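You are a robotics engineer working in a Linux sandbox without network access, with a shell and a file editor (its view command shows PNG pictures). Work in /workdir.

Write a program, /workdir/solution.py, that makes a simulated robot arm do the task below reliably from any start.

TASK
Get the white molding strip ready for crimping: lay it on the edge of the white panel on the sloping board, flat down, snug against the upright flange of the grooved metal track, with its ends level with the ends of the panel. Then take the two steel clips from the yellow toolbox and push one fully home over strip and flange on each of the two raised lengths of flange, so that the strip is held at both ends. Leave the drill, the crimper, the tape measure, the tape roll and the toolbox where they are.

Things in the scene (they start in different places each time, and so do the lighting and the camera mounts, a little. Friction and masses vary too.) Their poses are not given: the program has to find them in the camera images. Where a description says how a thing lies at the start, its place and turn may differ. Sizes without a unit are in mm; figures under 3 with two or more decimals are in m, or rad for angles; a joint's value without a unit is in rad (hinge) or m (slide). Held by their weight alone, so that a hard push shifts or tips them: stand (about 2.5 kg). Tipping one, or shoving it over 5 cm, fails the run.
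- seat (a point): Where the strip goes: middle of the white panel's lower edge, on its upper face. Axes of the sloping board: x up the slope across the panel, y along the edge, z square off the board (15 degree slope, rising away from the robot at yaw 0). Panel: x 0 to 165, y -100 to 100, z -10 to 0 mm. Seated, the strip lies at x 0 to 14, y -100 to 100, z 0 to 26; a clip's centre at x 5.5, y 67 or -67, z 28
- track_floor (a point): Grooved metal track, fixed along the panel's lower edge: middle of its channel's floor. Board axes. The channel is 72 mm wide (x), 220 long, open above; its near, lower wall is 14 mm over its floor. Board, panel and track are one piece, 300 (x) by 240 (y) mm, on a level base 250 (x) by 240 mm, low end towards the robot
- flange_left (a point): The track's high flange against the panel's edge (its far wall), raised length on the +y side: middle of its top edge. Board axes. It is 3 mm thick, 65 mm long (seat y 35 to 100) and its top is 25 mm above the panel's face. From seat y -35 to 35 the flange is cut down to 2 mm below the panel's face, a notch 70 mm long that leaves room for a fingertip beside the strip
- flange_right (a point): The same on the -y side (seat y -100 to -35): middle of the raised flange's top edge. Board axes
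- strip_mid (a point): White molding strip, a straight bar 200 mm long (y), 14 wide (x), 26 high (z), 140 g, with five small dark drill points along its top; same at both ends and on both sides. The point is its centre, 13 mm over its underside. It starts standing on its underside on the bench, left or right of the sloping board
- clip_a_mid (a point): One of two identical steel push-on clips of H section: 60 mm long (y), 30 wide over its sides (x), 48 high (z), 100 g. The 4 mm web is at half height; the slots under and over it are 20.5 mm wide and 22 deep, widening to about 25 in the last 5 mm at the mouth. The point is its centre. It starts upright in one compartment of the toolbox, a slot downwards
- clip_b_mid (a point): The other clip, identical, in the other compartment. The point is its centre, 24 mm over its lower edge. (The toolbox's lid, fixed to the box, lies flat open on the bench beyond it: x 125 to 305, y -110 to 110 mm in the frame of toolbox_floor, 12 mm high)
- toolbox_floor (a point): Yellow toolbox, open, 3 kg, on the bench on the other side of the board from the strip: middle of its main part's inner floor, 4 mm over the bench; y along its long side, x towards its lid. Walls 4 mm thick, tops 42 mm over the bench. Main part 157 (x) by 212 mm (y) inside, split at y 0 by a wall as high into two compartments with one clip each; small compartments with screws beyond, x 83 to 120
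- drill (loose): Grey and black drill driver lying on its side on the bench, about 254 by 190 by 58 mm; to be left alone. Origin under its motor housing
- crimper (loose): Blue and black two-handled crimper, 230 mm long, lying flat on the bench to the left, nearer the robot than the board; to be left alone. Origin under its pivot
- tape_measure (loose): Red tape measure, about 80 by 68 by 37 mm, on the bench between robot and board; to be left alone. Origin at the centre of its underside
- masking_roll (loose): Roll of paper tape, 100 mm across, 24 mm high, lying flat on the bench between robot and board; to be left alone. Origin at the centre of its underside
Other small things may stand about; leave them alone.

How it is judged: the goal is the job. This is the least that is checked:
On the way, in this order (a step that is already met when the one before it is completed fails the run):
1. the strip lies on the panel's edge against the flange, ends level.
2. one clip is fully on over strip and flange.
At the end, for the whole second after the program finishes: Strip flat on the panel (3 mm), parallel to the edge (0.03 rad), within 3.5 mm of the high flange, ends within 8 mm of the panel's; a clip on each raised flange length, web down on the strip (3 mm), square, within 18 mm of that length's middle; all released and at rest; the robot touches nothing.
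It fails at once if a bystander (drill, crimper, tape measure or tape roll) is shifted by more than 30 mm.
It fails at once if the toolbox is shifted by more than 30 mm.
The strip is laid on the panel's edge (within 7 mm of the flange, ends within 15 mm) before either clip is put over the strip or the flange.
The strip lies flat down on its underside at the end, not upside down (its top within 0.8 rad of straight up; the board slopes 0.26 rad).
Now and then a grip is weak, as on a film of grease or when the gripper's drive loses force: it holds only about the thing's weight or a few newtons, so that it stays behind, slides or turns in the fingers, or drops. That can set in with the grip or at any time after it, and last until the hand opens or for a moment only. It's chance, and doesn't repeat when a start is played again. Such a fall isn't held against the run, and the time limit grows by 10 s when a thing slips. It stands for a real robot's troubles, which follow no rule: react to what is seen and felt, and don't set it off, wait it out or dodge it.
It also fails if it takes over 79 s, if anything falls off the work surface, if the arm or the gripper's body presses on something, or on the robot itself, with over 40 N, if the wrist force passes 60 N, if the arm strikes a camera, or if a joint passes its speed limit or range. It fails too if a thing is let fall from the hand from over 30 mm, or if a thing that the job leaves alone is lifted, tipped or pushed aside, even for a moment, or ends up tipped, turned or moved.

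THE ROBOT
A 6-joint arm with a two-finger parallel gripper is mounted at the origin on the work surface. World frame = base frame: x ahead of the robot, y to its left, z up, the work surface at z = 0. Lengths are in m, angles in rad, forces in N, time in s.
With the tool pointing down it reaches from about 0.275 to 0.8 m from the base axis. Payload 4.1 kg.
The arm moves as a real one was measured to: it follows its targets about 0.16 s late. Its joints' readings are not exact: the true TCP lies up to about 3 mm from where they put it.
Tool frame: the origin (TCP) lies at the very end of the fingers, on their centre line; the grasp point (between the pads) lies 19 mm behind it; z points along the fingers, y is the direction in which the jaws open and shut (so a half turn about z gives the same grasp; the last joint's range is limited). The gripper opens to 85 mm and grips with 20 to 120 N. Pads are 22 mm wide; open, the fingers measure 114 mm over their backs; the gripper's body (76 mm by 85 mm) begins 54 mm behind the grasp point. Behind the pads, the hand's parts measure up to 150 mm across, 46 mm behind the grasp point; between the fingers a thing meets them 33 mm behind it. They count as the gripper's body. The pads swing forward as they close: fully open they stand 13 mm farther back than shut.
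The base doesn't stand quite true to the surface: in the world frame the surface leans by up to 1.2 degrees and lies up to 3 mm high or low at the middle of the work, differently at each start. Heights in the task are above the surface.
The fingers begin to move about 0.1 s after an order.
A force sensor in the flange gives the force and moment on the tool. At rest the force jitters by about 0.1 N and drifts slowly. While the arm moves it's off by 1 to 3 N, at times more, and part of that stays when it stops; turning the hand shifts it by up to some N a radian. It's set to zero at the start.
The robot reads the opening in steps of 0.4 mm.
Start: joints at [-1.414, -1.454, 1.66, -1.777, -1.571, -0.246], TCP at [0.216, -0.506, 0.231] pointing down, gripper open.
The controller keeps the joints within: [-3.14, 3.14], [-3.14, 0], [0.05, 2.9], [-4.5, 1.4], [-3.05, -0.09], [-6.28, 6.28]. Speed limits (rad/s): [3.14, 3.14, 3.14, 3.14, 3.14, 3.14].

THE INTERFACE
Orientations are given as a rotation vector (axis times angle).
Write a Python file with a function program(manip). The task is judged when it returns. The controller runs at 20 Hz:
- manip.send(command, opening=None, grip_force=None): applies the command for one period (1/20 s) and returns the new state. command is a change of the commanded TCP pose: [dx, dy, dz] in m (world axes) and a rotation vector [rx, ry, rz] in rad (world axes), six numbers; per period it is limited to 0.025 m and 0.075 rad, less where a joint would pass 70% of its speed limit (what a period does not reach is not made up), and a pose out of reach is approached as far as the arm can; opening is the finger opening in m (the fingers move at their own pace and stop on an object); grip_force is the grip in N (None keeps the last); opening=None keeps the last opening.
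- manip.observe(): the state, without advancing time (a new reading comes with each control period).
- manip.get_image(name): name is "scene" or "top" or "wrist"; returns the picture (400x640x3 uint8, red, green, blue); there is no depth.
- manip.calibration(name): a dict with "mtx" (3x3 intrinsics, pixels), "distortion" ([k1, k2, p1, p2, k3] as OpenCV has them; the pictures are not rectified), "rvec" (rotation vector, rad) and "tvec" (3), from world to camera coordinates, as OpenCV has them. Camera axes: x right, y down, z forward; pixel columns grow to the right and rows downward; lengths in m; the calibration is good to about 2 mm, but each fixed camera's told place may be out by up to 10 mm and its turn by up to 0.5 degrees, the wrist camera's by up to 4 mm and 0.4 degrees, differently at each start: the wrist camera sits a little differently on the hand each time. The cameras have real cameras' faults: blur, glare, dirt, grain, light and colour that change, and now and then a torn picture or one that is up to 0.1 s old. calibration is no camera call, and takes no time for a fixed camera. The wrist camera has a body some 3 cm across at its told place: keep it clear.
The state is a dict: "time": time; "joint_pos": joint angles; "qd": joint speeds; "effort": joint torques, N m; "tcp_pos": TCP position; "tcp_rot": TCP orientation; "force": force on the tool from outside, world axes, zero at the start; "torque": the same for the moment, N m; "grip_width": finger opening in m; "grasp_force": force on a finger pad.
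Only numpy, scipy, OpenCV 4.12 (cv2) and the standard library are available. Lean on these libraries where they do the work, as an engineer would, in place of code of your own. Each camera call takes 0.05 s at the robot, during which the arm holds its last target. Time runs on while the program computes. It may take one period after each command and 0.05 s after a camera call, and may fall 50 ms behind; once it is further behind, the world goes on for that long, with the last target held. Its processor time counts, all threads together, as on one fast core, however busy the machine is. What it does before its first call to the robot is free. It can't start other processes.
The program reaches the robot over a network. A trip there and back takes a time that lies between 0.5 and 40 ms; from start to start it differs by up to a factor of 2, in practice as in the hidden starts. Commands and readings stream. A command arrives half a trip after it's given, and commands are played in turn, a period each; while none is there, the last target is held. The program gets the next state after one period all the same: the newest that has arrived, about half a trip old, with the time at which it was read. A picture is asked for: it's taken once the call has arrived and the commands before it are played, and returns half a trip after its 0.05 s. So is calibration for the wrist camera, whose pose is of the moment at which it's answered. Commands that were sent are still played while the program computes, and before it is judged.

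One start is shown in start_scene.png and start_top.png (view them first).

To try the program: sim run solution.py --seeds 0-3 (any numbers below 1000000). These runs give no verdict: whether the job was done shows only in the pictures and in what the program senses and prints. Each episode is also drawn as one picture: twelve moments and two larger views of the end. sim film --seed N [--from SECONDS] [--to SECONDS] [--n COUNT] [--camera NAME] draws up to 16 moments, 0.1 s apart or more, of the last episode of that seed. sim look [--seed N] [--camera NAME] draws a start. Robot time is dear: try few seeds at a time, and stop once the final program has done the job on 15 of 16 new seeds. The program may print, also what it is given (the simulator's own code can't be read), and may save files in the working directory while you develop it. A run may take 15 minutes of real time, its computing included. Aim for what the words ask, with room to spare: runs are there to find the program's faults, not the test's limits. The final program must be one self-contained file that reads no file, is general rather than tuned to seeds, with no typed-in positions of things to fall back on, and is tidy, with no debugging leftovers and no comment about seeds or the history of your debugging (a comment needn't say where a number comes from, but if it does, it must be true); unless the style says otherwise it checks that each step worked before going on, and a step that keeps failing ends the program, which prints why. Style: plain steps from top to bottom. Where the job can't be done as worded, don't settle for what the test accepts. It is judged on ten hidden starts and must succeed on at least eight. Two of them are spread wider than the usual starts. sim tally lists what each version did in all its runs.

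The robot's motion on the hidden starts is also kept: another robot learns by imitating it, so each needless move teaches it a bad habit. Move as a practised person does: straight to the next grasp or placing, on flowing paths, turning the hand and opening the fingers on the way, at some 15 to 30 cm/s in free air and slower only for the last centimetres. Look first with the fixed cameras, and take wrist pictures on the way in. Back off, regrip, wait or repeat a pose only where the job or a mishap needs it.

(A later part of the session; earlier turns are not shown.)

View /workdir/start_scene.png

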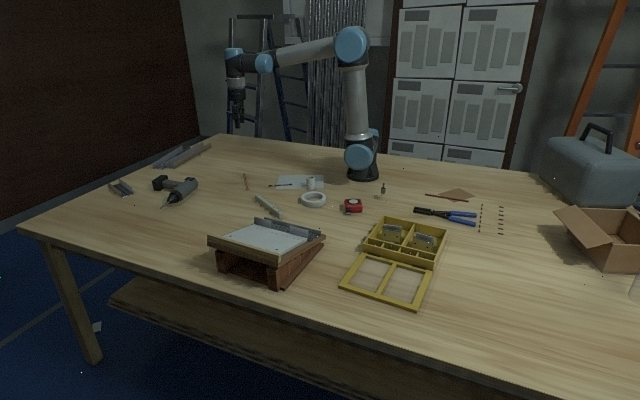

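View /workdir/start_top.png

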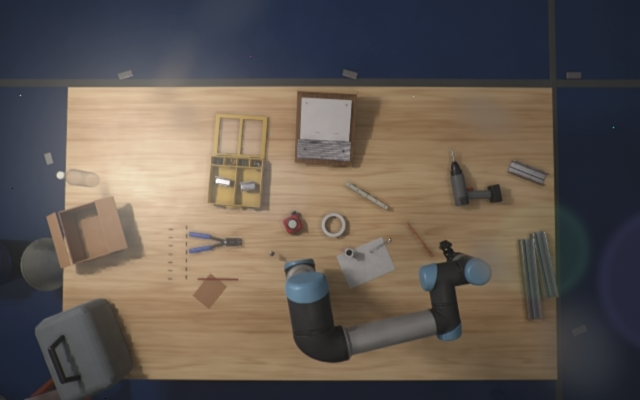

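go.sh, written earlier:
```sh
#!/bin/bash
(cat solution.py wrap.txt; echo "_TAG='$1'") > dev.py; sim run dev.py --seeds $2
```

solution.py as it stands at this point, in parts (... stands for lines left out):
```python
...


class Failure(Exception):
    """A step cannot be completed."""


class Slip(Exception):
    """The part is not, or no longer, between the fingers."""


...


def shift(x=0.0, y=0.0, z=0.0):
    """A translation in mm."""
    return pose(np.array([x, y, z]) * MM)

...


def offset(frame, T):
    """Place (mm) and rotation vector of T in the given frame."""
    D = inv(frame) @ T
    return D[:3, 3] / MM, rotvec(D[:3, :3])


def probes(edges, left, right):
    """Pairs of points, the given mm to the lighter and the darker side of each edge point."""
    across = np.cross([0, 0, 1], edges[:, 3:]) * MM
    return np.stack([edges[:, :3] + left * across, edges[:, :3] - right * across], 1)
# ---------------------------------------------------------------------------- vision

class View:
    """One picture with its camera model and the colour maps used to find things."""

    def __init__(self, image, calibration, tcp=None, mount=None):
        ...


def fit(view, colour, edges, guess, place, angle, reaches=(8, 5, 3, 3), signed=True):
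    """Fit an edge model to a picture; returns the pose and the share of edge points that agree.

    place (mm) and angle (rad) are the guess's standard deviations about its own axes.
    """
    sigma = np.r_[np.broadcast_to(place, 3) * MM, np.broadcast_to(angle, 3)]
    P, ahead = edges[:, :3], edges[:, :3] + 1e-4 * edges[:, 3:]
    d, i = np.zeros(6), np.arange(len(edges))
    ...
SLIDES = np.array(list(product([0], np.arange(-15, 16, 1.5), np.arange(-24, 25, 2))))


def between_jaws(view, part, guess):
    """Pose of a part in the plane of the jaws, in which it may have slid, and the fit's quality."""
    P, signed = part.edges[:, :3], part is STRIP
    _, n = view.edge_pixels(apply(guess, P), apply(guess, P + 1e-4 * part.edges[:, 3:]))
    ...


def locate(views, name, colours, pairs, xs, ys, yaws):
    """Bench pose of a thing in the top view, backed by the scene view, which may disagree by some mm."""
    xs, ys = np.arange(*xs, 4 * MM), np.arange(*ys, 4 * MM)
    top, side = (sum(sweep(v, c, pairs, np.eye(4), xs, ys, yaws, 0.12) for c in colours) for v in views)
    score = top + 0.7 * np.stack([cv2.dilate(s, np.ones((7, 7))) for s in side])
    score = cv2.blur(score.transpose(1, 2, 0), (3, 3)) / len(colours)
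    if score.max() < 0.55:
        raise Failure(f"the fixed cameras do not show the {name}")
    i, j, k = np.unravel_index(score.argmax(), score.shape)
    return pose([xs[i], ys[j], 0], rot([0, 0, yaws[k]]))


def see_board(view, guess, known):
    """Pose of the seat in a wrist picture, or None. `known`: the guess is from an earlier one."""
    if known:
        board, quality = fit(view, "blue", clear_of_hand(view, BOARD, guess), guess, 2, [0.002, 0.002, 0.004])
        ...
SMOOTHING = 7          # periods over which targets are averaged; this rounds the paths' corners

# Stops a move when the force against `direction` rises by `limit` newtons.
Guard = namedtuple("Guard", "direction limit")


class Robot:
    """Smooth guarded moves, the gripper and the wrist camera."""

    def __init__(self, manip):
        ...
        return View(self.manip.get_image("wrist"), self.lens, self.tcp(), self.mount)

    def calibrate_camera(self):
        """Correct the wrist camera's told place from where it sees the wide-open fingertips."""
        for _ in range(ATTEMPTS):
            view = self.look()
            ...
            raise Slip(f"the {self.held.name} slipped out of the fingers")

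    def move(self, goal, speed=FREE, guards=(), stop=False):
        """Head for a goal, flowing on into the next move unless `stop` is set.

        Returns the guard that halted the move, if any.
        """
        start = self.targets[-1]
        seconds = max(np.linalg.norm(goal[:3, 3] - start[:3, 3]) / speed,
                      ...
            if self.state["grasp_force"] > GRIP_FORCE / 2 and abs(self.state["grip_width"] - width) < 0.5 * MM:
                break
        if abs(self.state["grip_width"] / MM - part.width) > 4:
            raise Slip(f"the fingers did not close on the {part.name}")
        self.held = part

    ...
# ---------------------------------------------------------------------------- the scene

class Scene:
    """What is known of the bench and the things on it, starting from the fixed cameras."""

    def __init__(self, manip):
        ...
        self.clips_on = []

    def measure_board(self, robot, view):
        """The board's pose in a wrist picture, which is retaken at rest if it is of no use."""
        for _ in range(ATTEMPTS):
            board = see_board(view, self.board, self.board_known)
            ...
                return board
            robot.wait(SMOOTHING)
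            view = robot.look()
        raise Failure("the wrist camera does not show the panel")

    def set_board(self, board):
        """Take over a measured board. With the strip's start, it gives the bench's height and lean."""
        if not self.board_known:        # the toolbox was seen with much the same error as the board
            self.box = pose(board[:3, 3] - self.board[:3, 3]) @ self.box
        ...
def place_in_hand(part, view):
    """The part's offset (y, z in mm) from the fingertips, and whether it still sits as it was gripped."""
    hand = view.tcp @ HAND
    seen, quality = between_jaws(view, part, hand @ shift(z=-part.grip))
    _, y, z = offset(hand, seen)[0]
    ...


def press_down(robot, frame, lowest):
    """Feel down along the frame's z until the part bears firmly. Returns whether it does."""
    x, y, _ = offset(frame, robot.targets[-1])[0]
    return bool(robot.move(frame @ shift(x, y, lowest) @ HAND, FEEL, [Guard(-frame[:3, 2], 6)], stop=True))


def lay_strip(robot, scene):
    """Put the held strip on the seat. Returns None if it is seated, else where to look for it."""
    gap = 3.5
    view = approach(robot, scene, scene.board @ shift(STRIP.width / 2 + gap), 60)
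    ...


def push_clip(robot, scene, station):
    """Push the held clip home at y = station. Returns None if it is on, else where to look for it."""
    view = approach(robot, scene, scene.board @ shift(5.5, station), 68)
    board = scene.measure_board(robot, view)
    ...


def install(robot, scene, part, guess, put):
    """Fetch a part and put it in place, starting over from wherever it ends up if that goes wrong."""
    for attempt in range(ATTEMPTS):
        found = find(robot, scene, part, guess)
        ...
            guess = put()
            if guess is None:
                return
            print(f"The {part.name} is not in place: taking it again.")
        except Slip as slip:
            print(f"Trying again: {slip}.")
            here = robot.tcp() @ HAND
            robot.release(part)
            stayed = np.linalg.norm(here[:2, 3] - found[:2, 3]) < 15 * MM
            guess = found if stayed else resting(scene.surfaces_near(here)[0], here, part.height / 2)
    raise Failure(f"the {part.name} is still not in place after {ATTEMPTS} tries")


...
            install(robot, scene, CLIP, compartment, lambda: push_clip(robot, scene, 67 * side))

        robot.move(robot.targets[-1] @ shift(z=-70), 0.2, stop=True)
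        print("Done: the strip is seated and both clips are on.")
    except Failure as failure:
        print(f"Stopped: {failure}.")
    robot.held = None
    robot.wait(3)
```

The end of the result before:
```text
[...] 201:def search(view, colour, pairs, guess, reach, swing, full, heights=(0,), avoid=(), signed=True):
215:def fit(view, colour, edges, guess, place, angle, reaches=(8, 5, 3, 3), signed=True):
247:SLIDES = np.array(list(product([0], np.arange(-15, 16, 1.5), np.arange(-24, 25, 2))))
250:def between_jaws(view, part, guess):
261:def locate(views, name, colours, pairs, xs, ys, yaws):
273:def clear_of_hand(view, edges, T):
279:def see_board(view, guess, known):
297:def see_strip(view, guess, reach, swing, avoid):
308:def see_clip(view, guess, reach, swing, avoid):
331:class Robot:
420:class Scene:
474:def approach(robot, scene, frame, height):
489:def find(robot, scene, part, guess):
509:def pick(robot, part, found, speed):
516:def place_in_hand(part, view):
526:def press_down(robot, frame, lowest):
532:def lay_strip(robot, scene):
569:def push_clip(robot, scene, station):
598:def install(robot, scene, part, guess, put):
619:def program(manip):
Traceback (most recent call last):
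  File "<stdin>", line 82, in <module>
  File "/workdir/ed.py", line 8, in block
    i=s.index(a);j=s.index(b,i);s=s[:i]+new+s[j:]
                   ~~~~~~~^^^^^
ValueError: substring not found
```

```bash
cd /workdir; cat > solution.py <<'E'
"""Lay the molding strip against the track's flange and push a clip over each of its ends.

The fixed cameras give rough places, a wrist picture on the way in gives the exact ones, and
the last millimetres are done by feel. Poses are 4x4 matrices in metres; part dimensions and
offsets are written in mm.
"""
from collections import deque, namedtuple
from itertools import islice, product

import cv2
import numpy as np

cv2.setNumThreads(1)
MM = 1e-3
PERIOD = 0.05
ATTEMPTS = 4


class Failure(Exception):
    """A step cannot be completed."""


class Slip(Exception):
    """The part is not, or no longer, between the fingers."""


# ---------------------------------------------------------------------------- geometry

inv = np.linalg.inv


def rot(v):
    return cv2.Rodrigues(np.asarray(v, float))[0]


def rotvec(R):
    return cv2.Rodrigues(np.ascontiguousarray(R))[0].ravel()


def pose(p=(0, 0, 0), R=np.eye(3)):
    T = np.eye(4)
    T[:3, :3], T[:3, 3] = R, p
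    return T


def shift(x=0.0, y=0.0, z=0.0):
    """A translation in mm."""
    return pose(np.array([x, y, z]) * MM)


def turn(x=0.0, y=0.0, z=0.0):
    return pose(R=rot([x, y, z]))


def twist(d):
    return pose(d[:3], rot(d[3:]))


def apply(T, P):
    return P @ T[:3, :3].T + T[:3, 3]


def offset(frame, T):
    """Place (mm) and rotation vector of T in the given frame."""
    D = inv(frame) @ T
    return D[:3, 3] / MM, rotvec(D[:3, :3])


def between(A, B, u):
    return pose(A[:3, 3] + u * (B[:3, 3] - A[:3, 3]), rot(u * rotvec(B[:3, :3] @ A[:3, :3].T)) @ A[:3, :3])


def resting(surface, T, height):
    """T set down on a surface with its origin `height` mm over it."""
    D = inv(surface) @ T
    return surface @ pose([D[0, 3], D[1, 3], height * MM], rot([0, 0, np.arctan2(-D[0, 1], D[1, 1])]))


def sloping(T):
    return T[2, 2] < np.cos(SLOPE / 2)


SLOPE = np.radians(15)
SEAT = shift(z=69) @ turn(y=-SLOPE)                   # the seat in the frame of the bench under it
HAND = pose(R=[[0, -1, 0], [-1, 0, 0], [0, 0, -1]])   # fingers down, jaws along a frame's x; its own inverse


# ---------------------------------------------------------------------------- models
# An edge model is an array of rows (point, tangent). Seen from above, the lighter side of
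# an edge is on the left of its tangent.

def line(a, b, n):
    a, b = np.array(a, float), np.array(b, float)
    u = (np.arange(n)[:, None] + 0.5) / n
    return np.hstack([(a + u * (b - a)) * MM, np.tile((b - a) / np.linalg.norm(b - a), (n, 1))])


def dot(centre, radius):
    a = np.arange(8) * np.pi / 4
    rim = np.array(centre) + radius * np.c_[np.cos(a), np.sin(a), 0 * a]
    return np.c_[rim * MM, np.sin(a), -np.cos(a), 0 * a]


def outline(x, y, z, nx, ny):
    return np.vstack([line([x, -y, z], [x, y, z], ny), line([x, y, z], [-x, y, z], nx),
                      line([-x, y, z], [-x, -y, z], ny), line([-x, -y, z], [x, -y, z], nx)])


def probes(edges, left, right):
    """Pairs of points, the given mm to the lighter and the darker side of each edge point."""
    across = np.cross([0, 0, 1], edges[:, 3:]) * MM
    return np.stack([edges[:, :3] + left * across, edges[:, :3] - right * across], 1)


# A cue is a set of probe pairs whose contrast in a colour map counts up to `full`.
Cue = namedtuple("Cue", "colour pairs full signed", defaults=[True])


def any_edges(lines):
    """Cues for straight edges that may be lighter on either side."""
    return [Cue("white", probes(edge[::2], 2, 2), 0.25, False) for edge in lines]


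FINGERTIPS = np.vstack([line([9, -42.75, -13], [-9, -42.75, -13], 10),
                        line([-9, 42.75, -13], [9, 42.75, -13], 10),
                        line([11, -48.75, -13], [11, -43.75, -13], 6),
                        line([11, 43.75, -13], [11, 48.75, -13], 6)])

PANEL_RIM = np.vstack([line([20, -100, 0], [165, -100, 0], 20), line([165, -100, 0], [165, 100, 0], 24),
                       line([165, 100, 0], [20, 100, 0], 20)])
PENCIL_LINE = np.vstack([line([29.3, -95, 0], [29.3, 95, 0], 16), line([30.7, 95, 0], [30.7, -95, 0], 16)])
SCREWS = np.vstack([dot([145, y, 0.5], 4) for y in (-80, 80)])
TRACK_RIM = line([-77.7, 100, 7], [-77.7, -100, 7], 20)
BOARD = np.vstack([PANEL_RIM, PENCIL_LINE, SCREWS, TRACK_RIM, line([-100, -110, -10], [-100, 110, -10], 10)])

STRIP_RIM = outline(7, 100, 13, 4, 20)
DRILL_POINTS = np.vstack([dot([0, y, 13], 2.2) for y in (-85, -45, 0, 45, 85)])
DRILL_PROBES = probes(DRILL_POINTS[::2], 2.5, 2.2)

CLIP_WALLS = [line([14.3, -30, 24], [14.3, 30, 24], 12), line([-14.3, 30, 24], [-14.3, -30, 24], 12)]
CLIP_WEB_ENDS = [line([9, 30, 2], [-9, 30, 2], 8), line([-9, -30, 2], [9, -30, 2], 8)]
CLIP_LIPS = [line([i * 10.25, j * 30, 19], [i * 13.5, j * 30, 24], 3) for i, j in product((1, -1), (1, -1))]

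# The upper plate of a clip that lies on its side, with x along its length.
PLATE_SIDES = np.split(outline(30, 24, 15, 8, 8), 4)
PLATE_HOLES = [dot([x, 0, 15], 2.7) for x in (-20, 20)]
PLATE_CUES = any_edges(PLATE_SIDES) + [Cue("white", probes(hole, 3, 2.7), 0.25) for hole in PLATE_HOLES]

# What the fixed cameras look for, in frames on the bench.
LID = outline(90, 110, 12, 5, 4) + [215 * MM, 0, 0, 0, 0, 0]
FAR_TOOLBOX = [Cue("yellow", np.vstack([probes(LID, 10, 14), probes(LID, 10, -40),
                                        probes(outline(82, 110, 30, 4, 5)[5:], 10, 30)]), 0.12)]
FAR_BOARD = [Cue("pale", apply(SEAT, probes(np.vstack([PANEL_RIM, TRACK_RIM[::2]])[::2], 9, 9)), 0.12)]
FAR_STRIP = [Cue(colour, probes(outline(7, 100, 20, 2, 9), 7, 15), 0.12) for colour in ("pale", "white")]

# width: across the jaws; grip, hover: the TCP's height over the centre to grip it and to look at it
Part = namedtuple("Part", "name width length height opening grip hover edges cues_on_bench cues_on_board")
STRIP = Part("strip", 14, 200, 26, 40, -6, 90, DRILL_POINTS,
             [Cue("white", np.vstack([probes(STRIP_RIM[::2], 3, 4), DRILL_PROBES]), 0.25)],
             [Cue("white", DRILL_PROBES, 0.25)])
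CLIP = Part("clip", 30, 60, 48, 52, -3, 75, np.vstack(CLIP_WALLS + CLIP_WEB_ENDS + CLIP_LIPS),
            [Cue("pale", probes(e, 5, 4), 0.35) for e in CLIP_WALLS + [np.vstack(CLIP_WEB_ENDS)]],
            any_edges(CLIP_WALLS + CLIP_WEB_ENDS))
TOPPLED_CLIP = Part("clip", 60, 48, 30, 74, -8, 90, np.vstack(PLATE_SIDES + PLATE_HOLES), PLATE_CUES, PLATE_CUES)


# ---------------------------------------------------------------------------- vision

class View:
    """One picture with its camera model and the colour maps used to find things."""

    def __init__(self, image, calibration, tcp=None, mount=None):
        self.tcp = tcp
        self.K, self.distortion = calibration["mtx"], calibration["distortion"]
        self.world = pose(calibration["tvec"], rot(calibration["rvec"])) if tcp is None else inv(tcp @ mount)
        r, g, b = cv2.split(cv2.GaussianBlur(image.astype(np.float32), (0, 0), 0.9))
        log_r, log_g, log_b, log_least = (cv2.log(c + 10) for c in (r, g, b, cv2.min(cv2.min(r, g), b)))
        # Intensities locate edges exactly; their logarithms compare areas in any light.
        self.maps = {"red": r, "blue": b, "steel": b - r,
                     "white": log_least, "pale": log_b - log_r, "yellow": log_g - log_b}

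    def project(self, P):
        Q = apply(self.world, P)
        z = np.maximum(Q[..., 2], 1e-3)
        x, y = Q[..., 0] / z, Q[..., 1] / z
        r = np.minimum(x * x + y * y, 1.5)
        k1, k2, p1, p2, k3 = self.distortion
        g = 1 + r * (k1 + r * (k2 + r * k3))
        u = x * g + 2 * p1 * x * y + p2 * (r + 2 * x * x)
        v = y * g + 2 * p2 * x * y + p1 * (r + 2 * y * y)
        return np.stack([self.K[0, 0] * u + self.K[0, 2], self.K[1, 1] * v + self.K[1, 2]], -1)

    def sample(self, colour, uv):
        return cv2.remap(self.maps[colour], uv.astype(np.float32), None, cv2.INTER_LINEAR,
                         borderMode=cv2.BORDER_REPLICATE)

    def edge_pixels(self, edges, T):
        """Pixels of a model's edge points at T, and the unit normals towards their lighter side."""
        uv = self.project(apply(T, edges[:, :3]))
        t = self.project(apply(T, edges[:, :3] + 1e-4 * edges[:, 3:])) - uv
        return uv, np.c_[t[:, 1], -t[:, 0]] / np.linalg.norm(t, axis=1, keepdims=True)

    def clear_of_hand(self, points):
        """Which points a wrist picture shows beside and beyond the gripper."""
        u, v = np.moveaxis(self.project(points), -1, 0)
        return (np.abs(u - 320) < 320) & (v > 0) & (v < np.clip(205 + 0.6 * np.abs(u - 345), 235, 400))


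def sweep(view, cue, frame, xs, ys, yaws):
    """A cue's score, at most 1, for each [yaw, x, y] in the frame's plane."""
    pairs, pitch = cue.pairs, xs[1] - xs[0]
    m = int(np.linalg.norm(pairs[..., :2], axis=-1).max() / pitch) + 2
    X, Y = np.meshgrid(xs[0] + pitch * np.arange(-m, len(xs) + m),
                       ys[0] + pitch * np.arange(-m, len(ys) + m), indexing="ij")
    levels = np.round(pairs[..., 2] / (2 * pitch)).astype(int)
    windows = {}
    for k in np.unique(levels):     # a plan view for each height, in which moving a probe is a shift
        plane = apply(frame, np.dstack([X, Y, np.full_like(X, pairs[..., 2][levels == k].mean())]))
        plan = view.sample(cue.colour, view.project(plane)) / cue.full
        windows[k] = np.lib.stride_tricks.sliding_window_view(plan, (len(xs), len(ys)))
    cells = np.stack([np.round((pairs @ rot([0, 0, a]).T)[..., :2] / pitch).astype(int) + m for a in yaws], -1)
    score = sum(np.clip(windows[level_a][a[0], a[1]] - windows[level_b][b[0], b[1]], -1, 1)
                for (a, b), (level_a, level_b) in zip(cells, levels)) / len(pairs)
    return score if cue.signed else np.abs(score)


def locate(views, name, cues, xs, ys, yaws):
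    """Bench pose of a thing in the top view, backed by the scene view, which may disagree by some mm."""
    xs, ys = np.arange(*xs, 4 * MM), np.arange(*ys, 4 * MM)
    top, side = (sum(sweep(view, cue, np.eye(4), xs, ys, yaws) for cue in cues) for view in views)
    score = top + 0.7 * np.stack([cv2.dilate(s, np.ones((7, 7))) for s in side])
    score = cv2.blur(score.transpose(1, 2, 0), (3, 3)) / len(cues)
    if score.max() < 0.5:
        raise Failure(f"the fixed cameras do not show the {name}")
    i, j, k = np.unravel_index(score.argmax(), score.shape)
    return pose([xs[i], ys[j], 0], rot([0, 0, yaws[k]]))


def search(view, cues, guess, reach, swing, allowed=None):
    """The pose within reach (mm) and swing (rad) of a guess that best shows all the cues, and its score."""
    grid = np.arange(-reach, reach + 1, 2) * MM
    step = 2.5 * MM / max(np.abs(cue.pairs[..., :2]).max() for cue in cues)
    yaws = np.arange(-round(swing / step), round(swing / step) + 1) * step
    scores = np.stack([sweep(view, cue, guess, grid, grid, yaws) for cue in cues])
    score = (scores.mean(0) + scores.min(0)) / 2
    if allowed:
        X, Y = np.meshgrid(grid, grid, indexing="ij")
        score *= allowed(apply(guess, np.dstack([X, Y, 0 * X])))
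    k, i, j = np.unravel_index(score.argmax(), score.shape)
    return guess @ pose([grid[i], grid[j], 0], rot([0, 0, yaws[k]])), score.max()


def fit(view, colour, edges, guess, place, angle, reaches=(8, 5, 3, 3), signed=True):
    """Fit an edge model to a picture; returns the pose and the share of edge points that agree.

    place (mm) and angle (rad) are the guess's standard deviations about its own axes. Each
    round looks for the edges within its reach (pixels) and takes a robust Gauss-Newton step.
    """
    sigma = np.r_[np.broadcast_to(place, 3) * MM, np.broadcast_to(angle, 3)]
    d, i = np.zeros(6), np.arange(len(edges))
    for r in reaches:
        uv, n = view.edge_pixels(edges, guess @ twist(d))
        profile = view.sample(colour, uv[:, None] + np.arange(-r - 2, r + 3)[:, None] * n[:, None])
        slope = (profile[:, 2:] - profile[:, :-2]) / 2
        slope = slope if signed else np.abs(slope)
        before, here, after = slope[:, :-2], slope[:, 1:-1], slope[:, 2:]
        peak = (here >= before) & (here > after) & (here > 0.8)
        k = (here * peak * np.exp(-0.5 * (np.arange(-r, r + 1) / r) ** 2)).argmax(1)
        seen = (uv > 3).all(1) & (uv < [636, 396]).all(1)
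        found = peak[i, k] & seen
        a, b, c = before[i, k], here[i, k], after[i, k]
        error = np.where(found, k - r + 0.5 * (a - c) / np.minimum(a - 2 * b + c, -1e-6), 0)
        J = np.stack([((view.project(apply(guess @ twist(d + 1e-5 * h), edges[:, :3])) - uv) * n).sum(1) / 1e-5
                      for h in np.eye(6)], 1)
        change = np.zeros(6)
        for scale in (r / 1.5, r / 2, r / 3, r / 3):
            weighted = J.T * found / (1 + ((error - J @ change) / scale) ** 2) ** 2
            change = np.linalg.solve(weighted @ J + np.diag(sigma ** -2), weighted @ error - d / sigma ** 2)
        d += change
    agree = found & (np.abs(error - J @ change) < 1.5)
    return guess @ twist(d), agree.sum() / max(seen.sum(), len(edges) / 3, 1)


def best(results):
    """The (pose, score, ...) with the highest score."""
    return max(results, key=lambda result: result[1])


def see_board(view, guess, known):
    """Pose of the seat in a wrist picture, or None. `known`: the guess is from an earlier one."""
    def visible(T):
        return BOARD[view.clear_of_hand(apply(T, BOARD[:, :3]))]

    if known:
        board, quality = fit(view, "blue", visible(guess), guess, 2, [0.002, 0.002, 0.004])
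        if quality > 0.6:
            return board
    fits = []
    for height in (0, -6, 6, -12, 12):
        rough, _ = search(view, [Cue("white", probes(PANEL_RIM[::2], 4, 4), 0.3)], guess @ shift(z=height), 34, 0.12)
        fits.append(fit(view, "blue", visible(rough), rough, 6, [0.012, 0.012, 0.05], (12, 8, 5, 3, 3)))
        if fits[-1][1] > 0.8:
            break
    board, quality = best(fits)
    return board if quality > 0.55 else None


def search_part(view, part, guess, reach, swing, allowed):
    """Rough pose and score of a part on the bench or, for a sloping guess, on track, panel or strip."""
    if not sloping(guess):
        return search(view, part.cues_on_bench, guess, reach, swing, allowed)
    return best(search(view, part.cues_on_board, guess @ shift(z=h), reach, swing, allowed) for h in (-5, 2))


def see_part(view, part, guess, allowed):
    """Pose of a part that lies near a guess in a close wrist picture, or None."""
    rough, score = search_part(view, part, guess, 44, 0.15 if part is STRIP else 0.6, allowed)
    print("DBG see", part.name, part.width, score)
    if part is STRIP:
        edges = np.vstack([STRIP_RIM, DRILL_POINTS])
        strip, _ = best(fit(view, "blue", edges, rough @ shift(z=h), 8, [0.01, 0.005, 0.05], (12, 8, 5, 3, 3))
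                        for h in (-7, 0, 7))
        _, top_up = fit(view, "blue", DRILL_POINTS, strip, 0.5, 0.002, (3, 3))
        return strip if top_up > 0.55 else None
    if score < 0.45:
        return None
    if part is CLIP and not sloping(guess):
        edges = np.vstack(CLIP_WALLS + CLIP_WEB_ENDS)
        return fit(view, "steel", edges, rough, [5, 5, 1.5], [0.003, 0.003, 0.2])[0]
    return fit(view, "blue", part.edges, rough, 2, [0.005, 0.005, 0.05], (5, 3, 3), signed=False)[0]


SLIDES = np.array(list(product([0], np.arange(-15, 16, 1.5), np.arange(-24, 25, 2))))


def between_jaws(view, part, guess):
    """Pose of a part in the plane of the jaws, in which it may have slid, and the fit's quality."""
    signed = part is STRIP
    _, n = view.edge_pixels(part.edges, guess)
    uv = view.project(apply(guess, part.edges[:, :3] + SLIDES[:, None] * MM))
    contrast = np.clip((view.sample("white", uv + 2.5 * n) - view.sample("white", uv - 2.5 * n)) / 0.15, -1, 1)
    score = (contrast if signed else np.abs(contrast)).mean(1) - 0.012 * np.linalg.norm(SLIDES, axis=1)
    return fit(view, "blue", part.edges, guess @ shift(*SLIDES[score.argmax()]),
               [1, 2, 2], [0.005, 0.003, 0.01], (5, 3, 3), signed)


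# ---------------------------------------------------------------------------- robot

FREE, NEAR, CAREFUL, FEEL = 0.28, 0.12, 0.03, 0.008     # speeds, m/s
TURN_RATE = 1.0
GRIP_FORCE = 30        # light, so that a part which meets something gives way in the fingers
SMOOTHING = 7          # periods over which targets are averaged; this rounds the paths' corners
LAG = 3                # periods by which the arm trails its commands

# Stops a move when the force against `direction` rises by `limit` newtons.
Guard = namedtuple("Guard", "direction limit")


class Robot:
    """Smooth guarded moves, the gripper and the wrist camera."""

    def __init__(self, manip):
        self.manip, self.state = manip, manip.observe()
        self.commands = deque([self.tcp()] * (LAG + 1), LAG + 1)
        self.targets = deque([self.tcp()] * SMOOTHING, SMOOTHING)
        self.forces = deque([self.state["force"]] * 12, 12)
        self.opening, self.held = None, None
        self.lens = manip.calibration("wrist")
        self.mount = inv(pose(self.lens["tvec"], rot(self.lens["rvec"])) @ self.tcp())

    def tcp(self):
        return pose(self.state["tcp_pos"], rot(self.state["tcp_rot"]))

    def target(self):
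        return self.targets[-1]

    def look(self):
        """A wrist picture. The arm is slow and free then, so any travel the controller cut short shows too."""
        lost = np.linalg.norm(offset(self.commands[0], self.tcp())[0])
        trail = np.linalg.norm(offset(self.commands[0], self.commands[-1])[0])
        if lost > 1.5 + 0.7 * trail:
            print("DBG resync", lost, trail)
            correction = self.tcp() @ inv(self.commands[0])
            self.commands.extend([correction @ T for T in self.commands])
        return View(self.manip.get_image("wrist"), self.lens, self.tcp(), self.mount)

    def calibrate_camera(self):
        """Correct the wrist camera's told place from where it sees the wide-open fingertips."""
        for _ in range(ATTEMPTS):
            view = self.look()
            seen, quality = fit(view, "red", FINGERTIPS, view.tcp, 4, 1e-5, (16, 10, 5, 3, 3))
            if quality > 0.7:
                self.mount = inv(seen) @ view.tcp @ self.mount
                return
        print("The fingertips are not seen clearly: using the wrist camera's told place.")

    def step(self, target):
        self.targets.append(target)
        mean, last = np.mean(self.targets, 0), self.commands[-1]
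        u, _, vt = np.linalg.svd(mean[:3, :3])
        command = pose(mean[:3, 3], u @ vt)
        change = np.r_[command[:3, 3] - last[:3, 3], rotvec(command[:3, :3] @ last[:3, :3].T)]
        self.state = self.manip.send(change, opening=self.opening, grip_force=GRIP_FORCE)
        self.commands.append(command)
        self.forces.append(self.state["force"])
        if self.held and self.state["grip_width"] < (self.held.width - 6) * MM:
            name, self.held = self.held.name, None
            raise Slip(f"the {name} slipped out of the fingers")

    def move(self, goal, speed=FREE, guards=(), stop=False):
        """Head for a goal, flowing on into the next move unless `stop` is set.

        Returns the guard that halted the move, if any.
        """
        start = self.target()
        distance, angle = (np.linalg.norm(v) for v in offset(start, goal))
        n = max(1, int(np.ceil(max(distance * MM / speed, angle / TURN_RATE) / PERIOD)))
        for k in range(1, n + 1 + stop * SMOOTHING):
            self.step(between(start, goal, min(k / n, 1)))
            rise = self.forces[-1] - np.mean(list(islice(self.forces, 4)), 0)
            for guard in guards:
                if -rise @ guard.direction > guard.limit:
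                    self.halt()
                    return guard
        return None

    def halt(self):
        """Take back the travel that the trailing arm has not made yet."""
        self.targets.extend([pose(self.state["tcp_pos"], self.commands[-1][:3, :3])] * SMOOTHING)
        self.wait(1)
        self.forces.extend([self.forces[-1]] * len(self.forces))

    def wait(self, periods):
        for _ in range(periods):
            self.step(self.target())

    def grip(self, part):
        self.opening = 0.0
        for _ in range(20):
            width = self.state["grip_width"]
            self.wait(1)
            if self.state["grasp_force"] > GRIP_FORCE / 2 and abs(self.state["grip_width"] - width) < 0.5 * MM:
                break
        if abs(self.state["grip_width"] / MM - part.width) > 4:
            raise Slip(f"the fingers did not close on the {part.name}")
        self.held = part

    def release(self, part):
        self.held, self.opening = None, part.opening * MM
        for _ in range(12):
            self.wait(1)
            if self.state["grip_width"] > (part.opening - 6) * MM:
                break


# ---------------------------------------------------------------------------- the scene

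class Scene:
    """What is known of the bench and the things on it, starting from the fixed cameras."""

    def __init__(self, manip):
        views = [View(manip.get_image(name), manip.calibration(name)) for name in ("top", "scene")]
        stand = locate(views, "board", FAR_BOARD, (0.33, 0.8), (-0.3, 0.3), np.arange(-12, 13) * 0.05)
        self.box = locate(views, "toolbox", FAR_TOOLBOX, (0.25, 0.75), (-0.62, 0.62), np.arange(-15, 16) * 0.06)
        y = stand[1, 3]
        self.box_side = np.sign(self.box[1, 3] - y)
        ys = (-0.65, y - 0.15) if self.box_side > 0 else (y + 0.15, 0.65)
        strip = locate(views, "strip", FAR_STRIP, (0.25, 0.78), ys, np.arange(-22, 23) * 0.07)
        self.strip = strip @ shift(z=STRIP.height / 2)
        self.board, self.bench = stand @ SEAT, np.eye(4)
        self.board_known = False
        self.ignored = []       # places where the part being fetched is not to be looked for

    def measure_board(self, robot, view):
        """The board's pose in a wrist picture, which is retaken at rest if it is of no use."""
        for _ in range(ATTEMPTS):
            board = see_board(view, self.board, self.board_known)
            if board is not None:
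                return board
            robot.wait(SMOOTHING)
            view = robot.look()
        raise Failure("the wrist camera does not show the panel")

    def set_board(self, board):
        """Take over a measured board. With the strip's start, it gives the bench's height and lean."""
        if not self.board_known:        # the toolbox was seen with much the same error as the board
            self.box = pose(board[:3, 3] - self.board[:3, 3]) @ self.box
        stand = board @ inv(SEAT)
        _, y, z = offset(stand, self.strip)[0]
        self.bench = stand @ turn(x=0.6 * (z - STRIP.height / 2) / y)
        self.board, self.board_known = board, True

    def compartment(self, side):
        """Where to expect the clip on one side of the toolbox's middle wall."""
        return resting(self.bench, self.box @ shift(y=54 * side), 4 + CLIP.height / 2)

    def over_board(self, points, margin=0):
        x, y, _ = np.moveaxis(apply(SEAT @ inv(self.board), points), -1, 0) / MM
        return (np.abs(x - 50) < 150 + margin) & (np.abs(y) < 120 + margin)

    def not_ignored(self, points):
        return np.all([np.linalg.norm(points[..., :2] - T[:2, 3], axis=-1) > 32 * MM for T in self.ignored], 0)

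    def headroom(self, a, b, part):
        """Lowest height (m) for the TCP, with or without a part, on the way from a to b."""
        reach, hang = (part.length / 2, part.height / 2 + part.grip) if part else (20, 0)
        path = np.linspace(a[:3, 3], b[:3, 3], 30)
        x = apply(SEAT @ inv(self.board), path[self.over_board(path, reach + 10)])[:, 0] / MM
        rise = np.tan(SLOPE) * np.clip(x + 0.7 * reach, 0, 200).max(initial=0)
        return self.board[2, 3] + (rise + hang + 45) * MM


# ---------------------------------------------------------------------------- steps

def travel(robot, scene, goal):
    """Back out along the fingers as far as is needed, then cross over to a goal or just behind it."""
    start = robot.target()
    if robot.held or np.linalg.norm(goal[:2, 3] - start[:2, 3]) > 40 * MM:
        level = scene.headroom(start, goal, robot.held)
        lifted, goal = (T @ pose([0, 0, max(level - T[2, 3], 0) / T[2, 2]]) for T in (start, goal))
        robot.move(lifted)
    robot.move(goal)


def approach(robot, scene, frame, height):
    """Come in to `height` mm over a frame, and take a wrist picture while sinking slowly along its z."""
    travel(robot, scene, frame @ shift(z=height + 30) @ HAND)
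    robot.move(frame @ shift(z=height + 12) @ HAND, 0.18)
    robot.move(frame @ shift(z=height) @ HAND, CAREFUL)
    return robot.look()


def look_around(robot, scene, part, spot):
    """Yield (posture, rough pose) for likely sightings of a lost part, from pictures taken high over a spot."""
    for y in (45, 160, -70):
        centre = resting(scene.bench, pose(spot[:3, 3], scene.board[:3, :3]), 0) @ shift(y=y - 45)
        vantage = centre @ shift(0, 45, 230) @ HAND
        radius = np.linalg.norm(vantage[:2, 3])
        vantage[:2, 3] *= np.clip(radius, 0.35, 0.72) / radius
        travel(robot, scene, vantage)
        robot.wait(SMOOTHING + LAG)
        view = robot.look()

        sightings = []
        for posture, surface in product([STRIP] if part is STRIP else [CLIP, TOPPLED_CLIP], [scene.bench, scene.board]):
            def allowed(points):
                return (view.clear_of_hand(points) & scene.not_ignored(points)
                        & (scene.over_board(points) == sloping(surface)))

            guess = resting(surface, centre, posture.height / 2 + 2)
            sightings.append((*search_part(view, posture, guess, 150, np.pi / 2, allowed), posture))
        print("DBG around", [(s[2].width, round(float(s[1]), 2), s[0][:3, 3].round(3)) for s in sightings])
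        for rough, score, posture in sorted(sightings, key=lambda sighting: -sighting[1])[:2]:
            if score > 0.45:
                yield posture, rough


def find(robot, scene, part, guess, lost):
    """Come in over the part; returns its posture and pose. If `lost`, the guess is only where it fell from."""
    def sightings():
        if not lost:
            yield part, guess
        yield from look_around(robot, scene, part, guess)

    for posture, rough in sightings():
        robot.opening = posture.opening * MM
        view = approach(robot, scene, rough, posture.hover)
        found = see_part(view, posture, rough, scene.not_ignored)
        if found is None:
            robot.wait(SMOOTHING)
            found = see_part(robot.look(), posture, rough, scene.not_ignored)
        if found is not None:
            return posture, found
    raise Failure(f"the {part.name} is not seen lying in a way in which it can be taken")


def pick(robot, part, found, speed, lean=0.0):
    """Go down on a part and grip it, with the hand leaning about the jaws' axis."""
    frame = found @ turn(x=lean)
    robot.move(frame @ shift(z=part.height / 2 + 18) @ HAND, 0.15)
    if robot.move(frame @ shift(z=part.grip) @ HAND, speed, [Guard(-found[:3, 2], 10)], stop=True):
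        robot.move(robot.target() @ shift(z=-4), CAREFUL, stop=True)
    robot.grip(part)


def place_in_hand(part, view):
    """The part's offset (y, z in mm) from the TCP, and whether it still sits as it was gripped."""
    hand = view.tcp @ HAND
    seen, quality = between_jaws(view, part, hand @ shift(z=-part.grip))
    _, y, z = offset(hand, seen)[0]
    if quality < 0.5:
        return 0, -part.grip, False
    return y, z, abs(y) < 5 and abs(z + part.grip) < 5


def press_down(robot, frame, lowest):
    """Feel down along the frame's z until the part bears firmly. Returns whether it does."""
    x, y, _ = offset(frame, robot.target())[0]
    return bool(robot.move(frame @ shift(x, y, lowest) @ HAND, FEEL, [Guard(-frame[:3, 2], 6)], stop=True))


def stand_up(robot, scene, found):
    """Take a toppled clip by its ends and roll it upright onto the panel. Returns its pose there."""
    pick(robot, TOPPLED_CLIP, found, 0.05, lean=0.35)
    spot, lean = scene.board @ shift(100, 0, 27), turn(x=-1.0)
    travel(robot, scene, spot @ shift(z=50) @ lean @ shift(z=TOPPLED_CLIP.grip) @ HAND)
    hand = spot @ lean @ shift(z=TOPPLED_CLIP.grip) @ HAND
    up = spot[:3, 2] * MM
    robot.move(pose(15 * up) @ hand, NEAR)
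    robot.move(pose(-10 * up) @ hand, 2 * FEEL, [Guard(-spot[:3, 2], 4)], stop=True)
    robot.release(TOPPLED_CLIP)
    robot.move(pose(30 * up) @ robot.target() @ shift(z=-60), 0.2)
    return resting(scene.board, spot @ turn(z=np.pi / 2), CLIP.height / 2)


def lay_strip(robot, scene):
    """Put the held strip on the seat. Returns None if it is seated, else where to look for it."""
    gap = 3.5
    view = approach(robot, scene, scene.board @ shift(STRIP.width / 2 + gap), 60)
    scene.set_board(scene.measure_board(robot, view))
    y, z, as_gripped = place_in_hand(STRIP, view)
    hand = scene.board @ shift(STRIP.width / 2, -y, STRIP.height / 2 - z)
    panel, flange = Guard(-hand[:3, 2], 7), Guard(-hand[:3, 0], 3)

    # Lower it a little uphill of the flange, ease it over until it touches, then set it down.
    if as_gripped:
        robot.move(hand @ shift(gap, 0, 32) @ HAND, NEAR)
    touched = (robot.move(hand @ shift(gap, 0, 7) @ HAND, 0.07 if as_gripped else CAREFUL, [panel])
               or robot.move(hand @ shift(-1.5, 0, 1) @ HAND, 1.5 * FEEL, [panel, flange], stop=True))
    if touched is panel:
        press_down(robot, hand, -3)
        robot.move(robot.target() @ shift(z=-2), FEEL, stop=True)
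    height = offset(hand, robot.target())[0][2]
    if touched is not flange:
        robot.move(hand @ shift(-4, 0, height) @ HAND, FEEL, [flange], stop=True)
    press_down(robot, hand, min(height - 4, -4))
    robot.release(STRIP)

    for _ in range(2):
        view = robot.look()
        scene.set_board(scene.measure_board(robot, view))
        seat = scene.board @ shift(STRIP.width / 2, 0, STRIP.height / 2)
        strip, quality = between_jaws(view, STRIP, seat)
        (x, y, z), (_, _, skew) = offset(seat, strip)
        print("DBG strip", x, y, z, skew, quality, as_gripped, touched is flange, offset(hand, robot.tcp())[0])
        if quality > 0.5 and abs(x) < 1.8 and abs(y) < 4 and abs(z) < 4 and abs(skew) < 0.015:
            scene.set_board(scene.board @ shift(z=z))       # the seated strip shows the seat's height best
            return None
        robot.wait(LAG)
    return seat


def push_clip(robot, scene, station):
    """Push the held clip home at y = station. Returns None if it is on, else where to look for it."""
    view = approach(robot, scene, scene.board @ shift(5.5, station), 68)
    board = scene.measure_board(robot, view)
    scene.board = board @ shift(z=offset(board, scene.board)[0][2])     # it may have slid, but not sunk
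    y, z, as_gripped = place_in_hand(CLIP, view)
    home = scene.board @ shift(5.5, station, 28)
    hand = home @ shift(0, -np.clip(y, -10, 10), -min(z, 7))
    snag = Guard(-home[:3, 2], 8)

    if as_gripped:
        robot.move(hand @ shift(z=28) @ HAND, 0.06, [snag])
    robot.move(hand @ shift(z=5) @ HAND, 0.04 if as_gripped else 0.02, [snag])
    firm = press_down(robot, hand, -8)
    felt_home = as_gripped and firm and abs(offset(hand, robot.tcp())[0][2]) < 4
    print("DBG push", y, z, as_gripped, firm, offset(hand, robot.tcp())[0][2])
    robot.release(CLIP)

    for _ in range(2):
        clip, quality = between_jaws(robot.look(), CLIP, home @ shift(-1))
        x, y, z = offset(home, clip)[0]
        print("DBG clip", x, y, z, quality)
        if felt_home or (quality > 0.6 and abs(x) < 3 and abs(y) < 12 and abs(z) < 6):
            return None
        robot.wait(LAG)
    return home


def install(robot, scene, part, guess, put):
    """Fetch a part and put it in place, starting over from wherever it ends up if that goes wrong."""
    lost = False
    for attempt in range(ATTEMPTS):
        posture, found = find(robot, scene, part, guess, lost)
        if part is STRIP and attempt == 0:
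            scene.strip = found
        try:
            if posture is TOPPLED_CLIP:
                print("The clip lies on its side: standing it up.")
                guess, lost = stand_up(robot, scene, found), False
                continue
            pick(robot, part, found, NEAR if attempt == 0 else 0.05)
            guess, lost = put(), False
            if guess is None:
                return
            print(f"The {part.name} is not in place: taking it again.")
        except Slip as slip:
            print(f"Trying again: {slip}.")
            lost = posture is not part or np.linalg.norm(robot.tcp()[:2, 3] - found[:2, 3]) > 15 * MM
            guess = robot.tcp() if lost else found
            robot.release(posture)
    raise Failure(f"the {part.name} is still not in place after {ATTEMPTS} tries")


def program(manip):
    robot = Robot(manip)
    try:
        robot.calibrate_camera()
        scene = Scene(manip)

        install(robot, scene, STRIP, scene.strip, lambda: lay_strip(robot, scene))

        # The flange farther from the toolbox comes first, so that no clip is carried over the other.
        far, near = -scene.box_side, scene.box_side
        scene.ignored = [scene.compartment(near)]
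        install(robot, scene, CLIP, scene.compartment(far), lambda: push_clip(robot, scene, 67 * far))
        scene.ignored = [scene.board @ shift(5.5, 67 * far, 28)]
        install(robot, scene, CLIP, scene.compartment(near), lambda: push_clip(robot, scene, 67 * near))

        robot.move(robot.target() @ shift(z=-70), 0.2)
        print("Done: the strip is seated and both clips are on.")
    except Failure as failure:
        print(f"Stopped: {failure}.")
    robot.held = None
    robot.wait(SMOOTHING + LAG)
E
sed -i "s/'see_strip','see_clip'/'see_part','search_part'/; s/x.name if isinstance(x,Part) else x/x.width if isinstance(x,Part) else None if callable(x) or isinstance(x,list) and isinstance(x[0],Cue) else x/" wrap.txt
cat > v6.py <<'E'
from solution import *
import pickle,sys
np.set_printoptions(precision=3,suppress=True,linewidth=200)
d=pickle.load(open(sys.argv[1],'rb'));cal=d['C']['wrist']
ims={};lo=int(sys.argv[3]) if len(sys.argv)>3 else 0
for name,i,W,a,k,r in d['calls']:
    if name in('fit','search') or i<lo: continue
    T=r[0] if isinstance(r,tuple) else r
    s=d['I'][i][2]
    v=View(d['I'][i][1],cal,inv(W),np.eye(4))
    if i not in ims:
        im=d['I'][i][1];ims[i]=np.clip(im*min(3,230/np.percentile(im,99)),0,255).astype('u1');cv2.putText(ims[i],'%d t=%.1f'%(i,s['time']),(5,20),0,.6,(255,0,0),2)
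    if T is None: continue
    E=BOARD if name=='see_board' else {14:np.vstack([STRIP_RIM,DRILL_POINTS]),30:CLIP.edges,60:TOPPLED_CLIP.edges}[a[0]]
    for u in v.project(apply(T,E[:,:3])): cv2.circle(ims[i],tuple(u.round().astype(int)),1,{'between_jaws':(0,255,0),'search_part':(0,0,255)}.get(name,(255,0,0)),-1)
o=list(ims.values())[:int(sys.argv[4]) if len(sys.argv)>4 else 12]
while len(o)%3:o.append(0*o[0])
cv2.imwrite(sys.argv[2],np.vstack([np.hstack(o[i:i+3]) for i in range(0,len(o),3)])[...,::-1])
E
./go.sh f 11-13 "(2,1.2)" | grep -v drawn
```

```text
seed 11: ran (37.68 s, 1.58 s of it while the program computed)
  peaks (forces smoothed over 0.04 s; joint_speed as a share of its limit): {'wrist_N': 58.2, 'joint_speed': 0.43}
  printed:
    3.0 DBG see strip 14 1.0
    9.3 DBG strip -0.15 -0.073 0.455 0.001 0.75 True True [-0.05  0.    0.35]
    11.3 DBG see clip 30 1.0
    13.8 INJECT [0.44 0.23 0.14]
    14.2 Trying again: the clip slipped out of the fingers.
    15.7 DBG resync 1.604 0.0
    16.2 DBG around [(30, 0.4, array([0.35 , 0.029, 0.023])), (30, 0.6, array([0.491, 0.037, 0.083])), (60, 0.57, array([0.362, 0.272, 0.012])), (60, 0.63, array([0.492, 0.075, 0.064]))]
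    17.7 DBG see clip 60 0.568
    17.7 The clip lies on its side: standing it up.
    20.5 Trying again: the fingers did not close on the clip.
    23.6 DBG around [(30, 0.38, array([0.39 , 0.159, 0.022])), (30, 0.65, array([0.511, 0.117, 0.084])), (60, 0.48, array([0.381, 0.164, 0.013])), (60, 0.69, array([0.525, 0.089, 0.072]))]
    25.1 DBG see clip 60 0.566
    25.1 The clip lies on its side: standing it up.
    27.9 Trying again: the fingers did not close on the clip.
    30.6 DBG around [(30, 0.63, array([0.351, 0.018, 0.023])), (30, 0.64, array([0.519, 0.004, 0.084])), (60, 0.66, array([0.341, 0.038, 0.014])), (60, 0.7, array([0.524, 0.065, 0.074]))]
    32.3 DBG see clip 60 0.707
    32.3 The clip lies on its side: standing it up.
    35.3 Trying again: the fingers did not close on the clip.
    35.9 Stopped: the clip is still not in place after 4 tries.
    36.4 data/rf_6157.pkl
seed 12: ran (45.81 s, 0.73 s of it while the program computed)
  peaks (forces smoothed over 0.04 s; joint_speed as a share of its limit): {'wrist_N': 23.98, 'joint_speed': 0.5}
  printed:
    4.8 DBG see strip 14 1.0
    11.1 DBG strip -0.047 0.172 0.343 0.001 0.75 True True [-0.22 -0.   -0.12]
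    13.1 DBG see clip 30 1.0
    15.7 INJECT [ 0.51 -0.1   0.15]
    16.1 Trying again: the clip slipped out of the fingers.
    17.4 DBG resync 1.757 0.0
    17.8 DBG around [(30, 0.46, array([ 0.457, -0.051,  0.026])), (30, 0.71, array([0.453, 0.09 , 0.082])), (60, 0.99, array([ 0.455, -0.055,  0.017])), (60, 0.6, array([0.465, 0.031, 0.079]))]
    18.9 DBG see clip 60 0.916
    18.9 The clip lies on its side: standing it up.
    27.6 DBG see clip 30 0.546
    34.5 DBG push 0 3 False True 12.136
    34.8 DBG clip 0.363 3.596 7.192 0.577
    35.0 DBG resync 1.733 0.0
    35.0 DBG clip -1.107 -1.077 1.496 0.692
    37.6 DBG see clip 30 1.0
    43.3 DBG push -1.155 4.598 True True -0.292
    43.6 DBG clip -1.704 0.257 -0.578 0.846
    44.0 Done: the strip is seated and both clips are on.
    44.5 data/rf_2633.pkl
seed 13: ran (32.4 s, 0.81 s of it while the program computed)
  peaks (forces smoothed over 0.04 s; joint_speed as a share of its limit): {'wrist_N': 15.08, 'joint_speed': 0.38}
  printed:
    4.7 DBG see strip 14 0.906
    11.2 DBG strip 0.049 -0.394 0.629 0.0 0.75 True True [ 0.36 -0.01 -0.51]
    13.7 DBG see clip 30 1.0
    16.2 INJECT [ 0.55 -0.16  0.14]
    16.6 Trying again: the clip slipped out of the fingers.
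    18.0 DBG resync 1.677 0.0
    18.4 DBG around [(30, 0.45, array([ 0.516, -0.1  ,  0.026])), (30, 0.82, array([0.64 , 0.001, 0.087])), (60, 0.79, array([ 0.508, -0.101,  0.017])), (60, 0.59, array([0.648, 0.005, 0.072]))]
    19.3 DBG see clip 30 0.765
    22.1 Trying again: the fingers did not close on the clip.
    23.6 DBG see clip 30 0.533
    26.1 Trying again: the fingers did not close on the clip.
    27.6 DBG see clip 30 0.518
    30.1 Trying again: the fingers did not close on the clip.
    30.6 Stopped: the clip is still not in place after 4 tries.
    31.1 data/rf_4835.pkl
3 run
```

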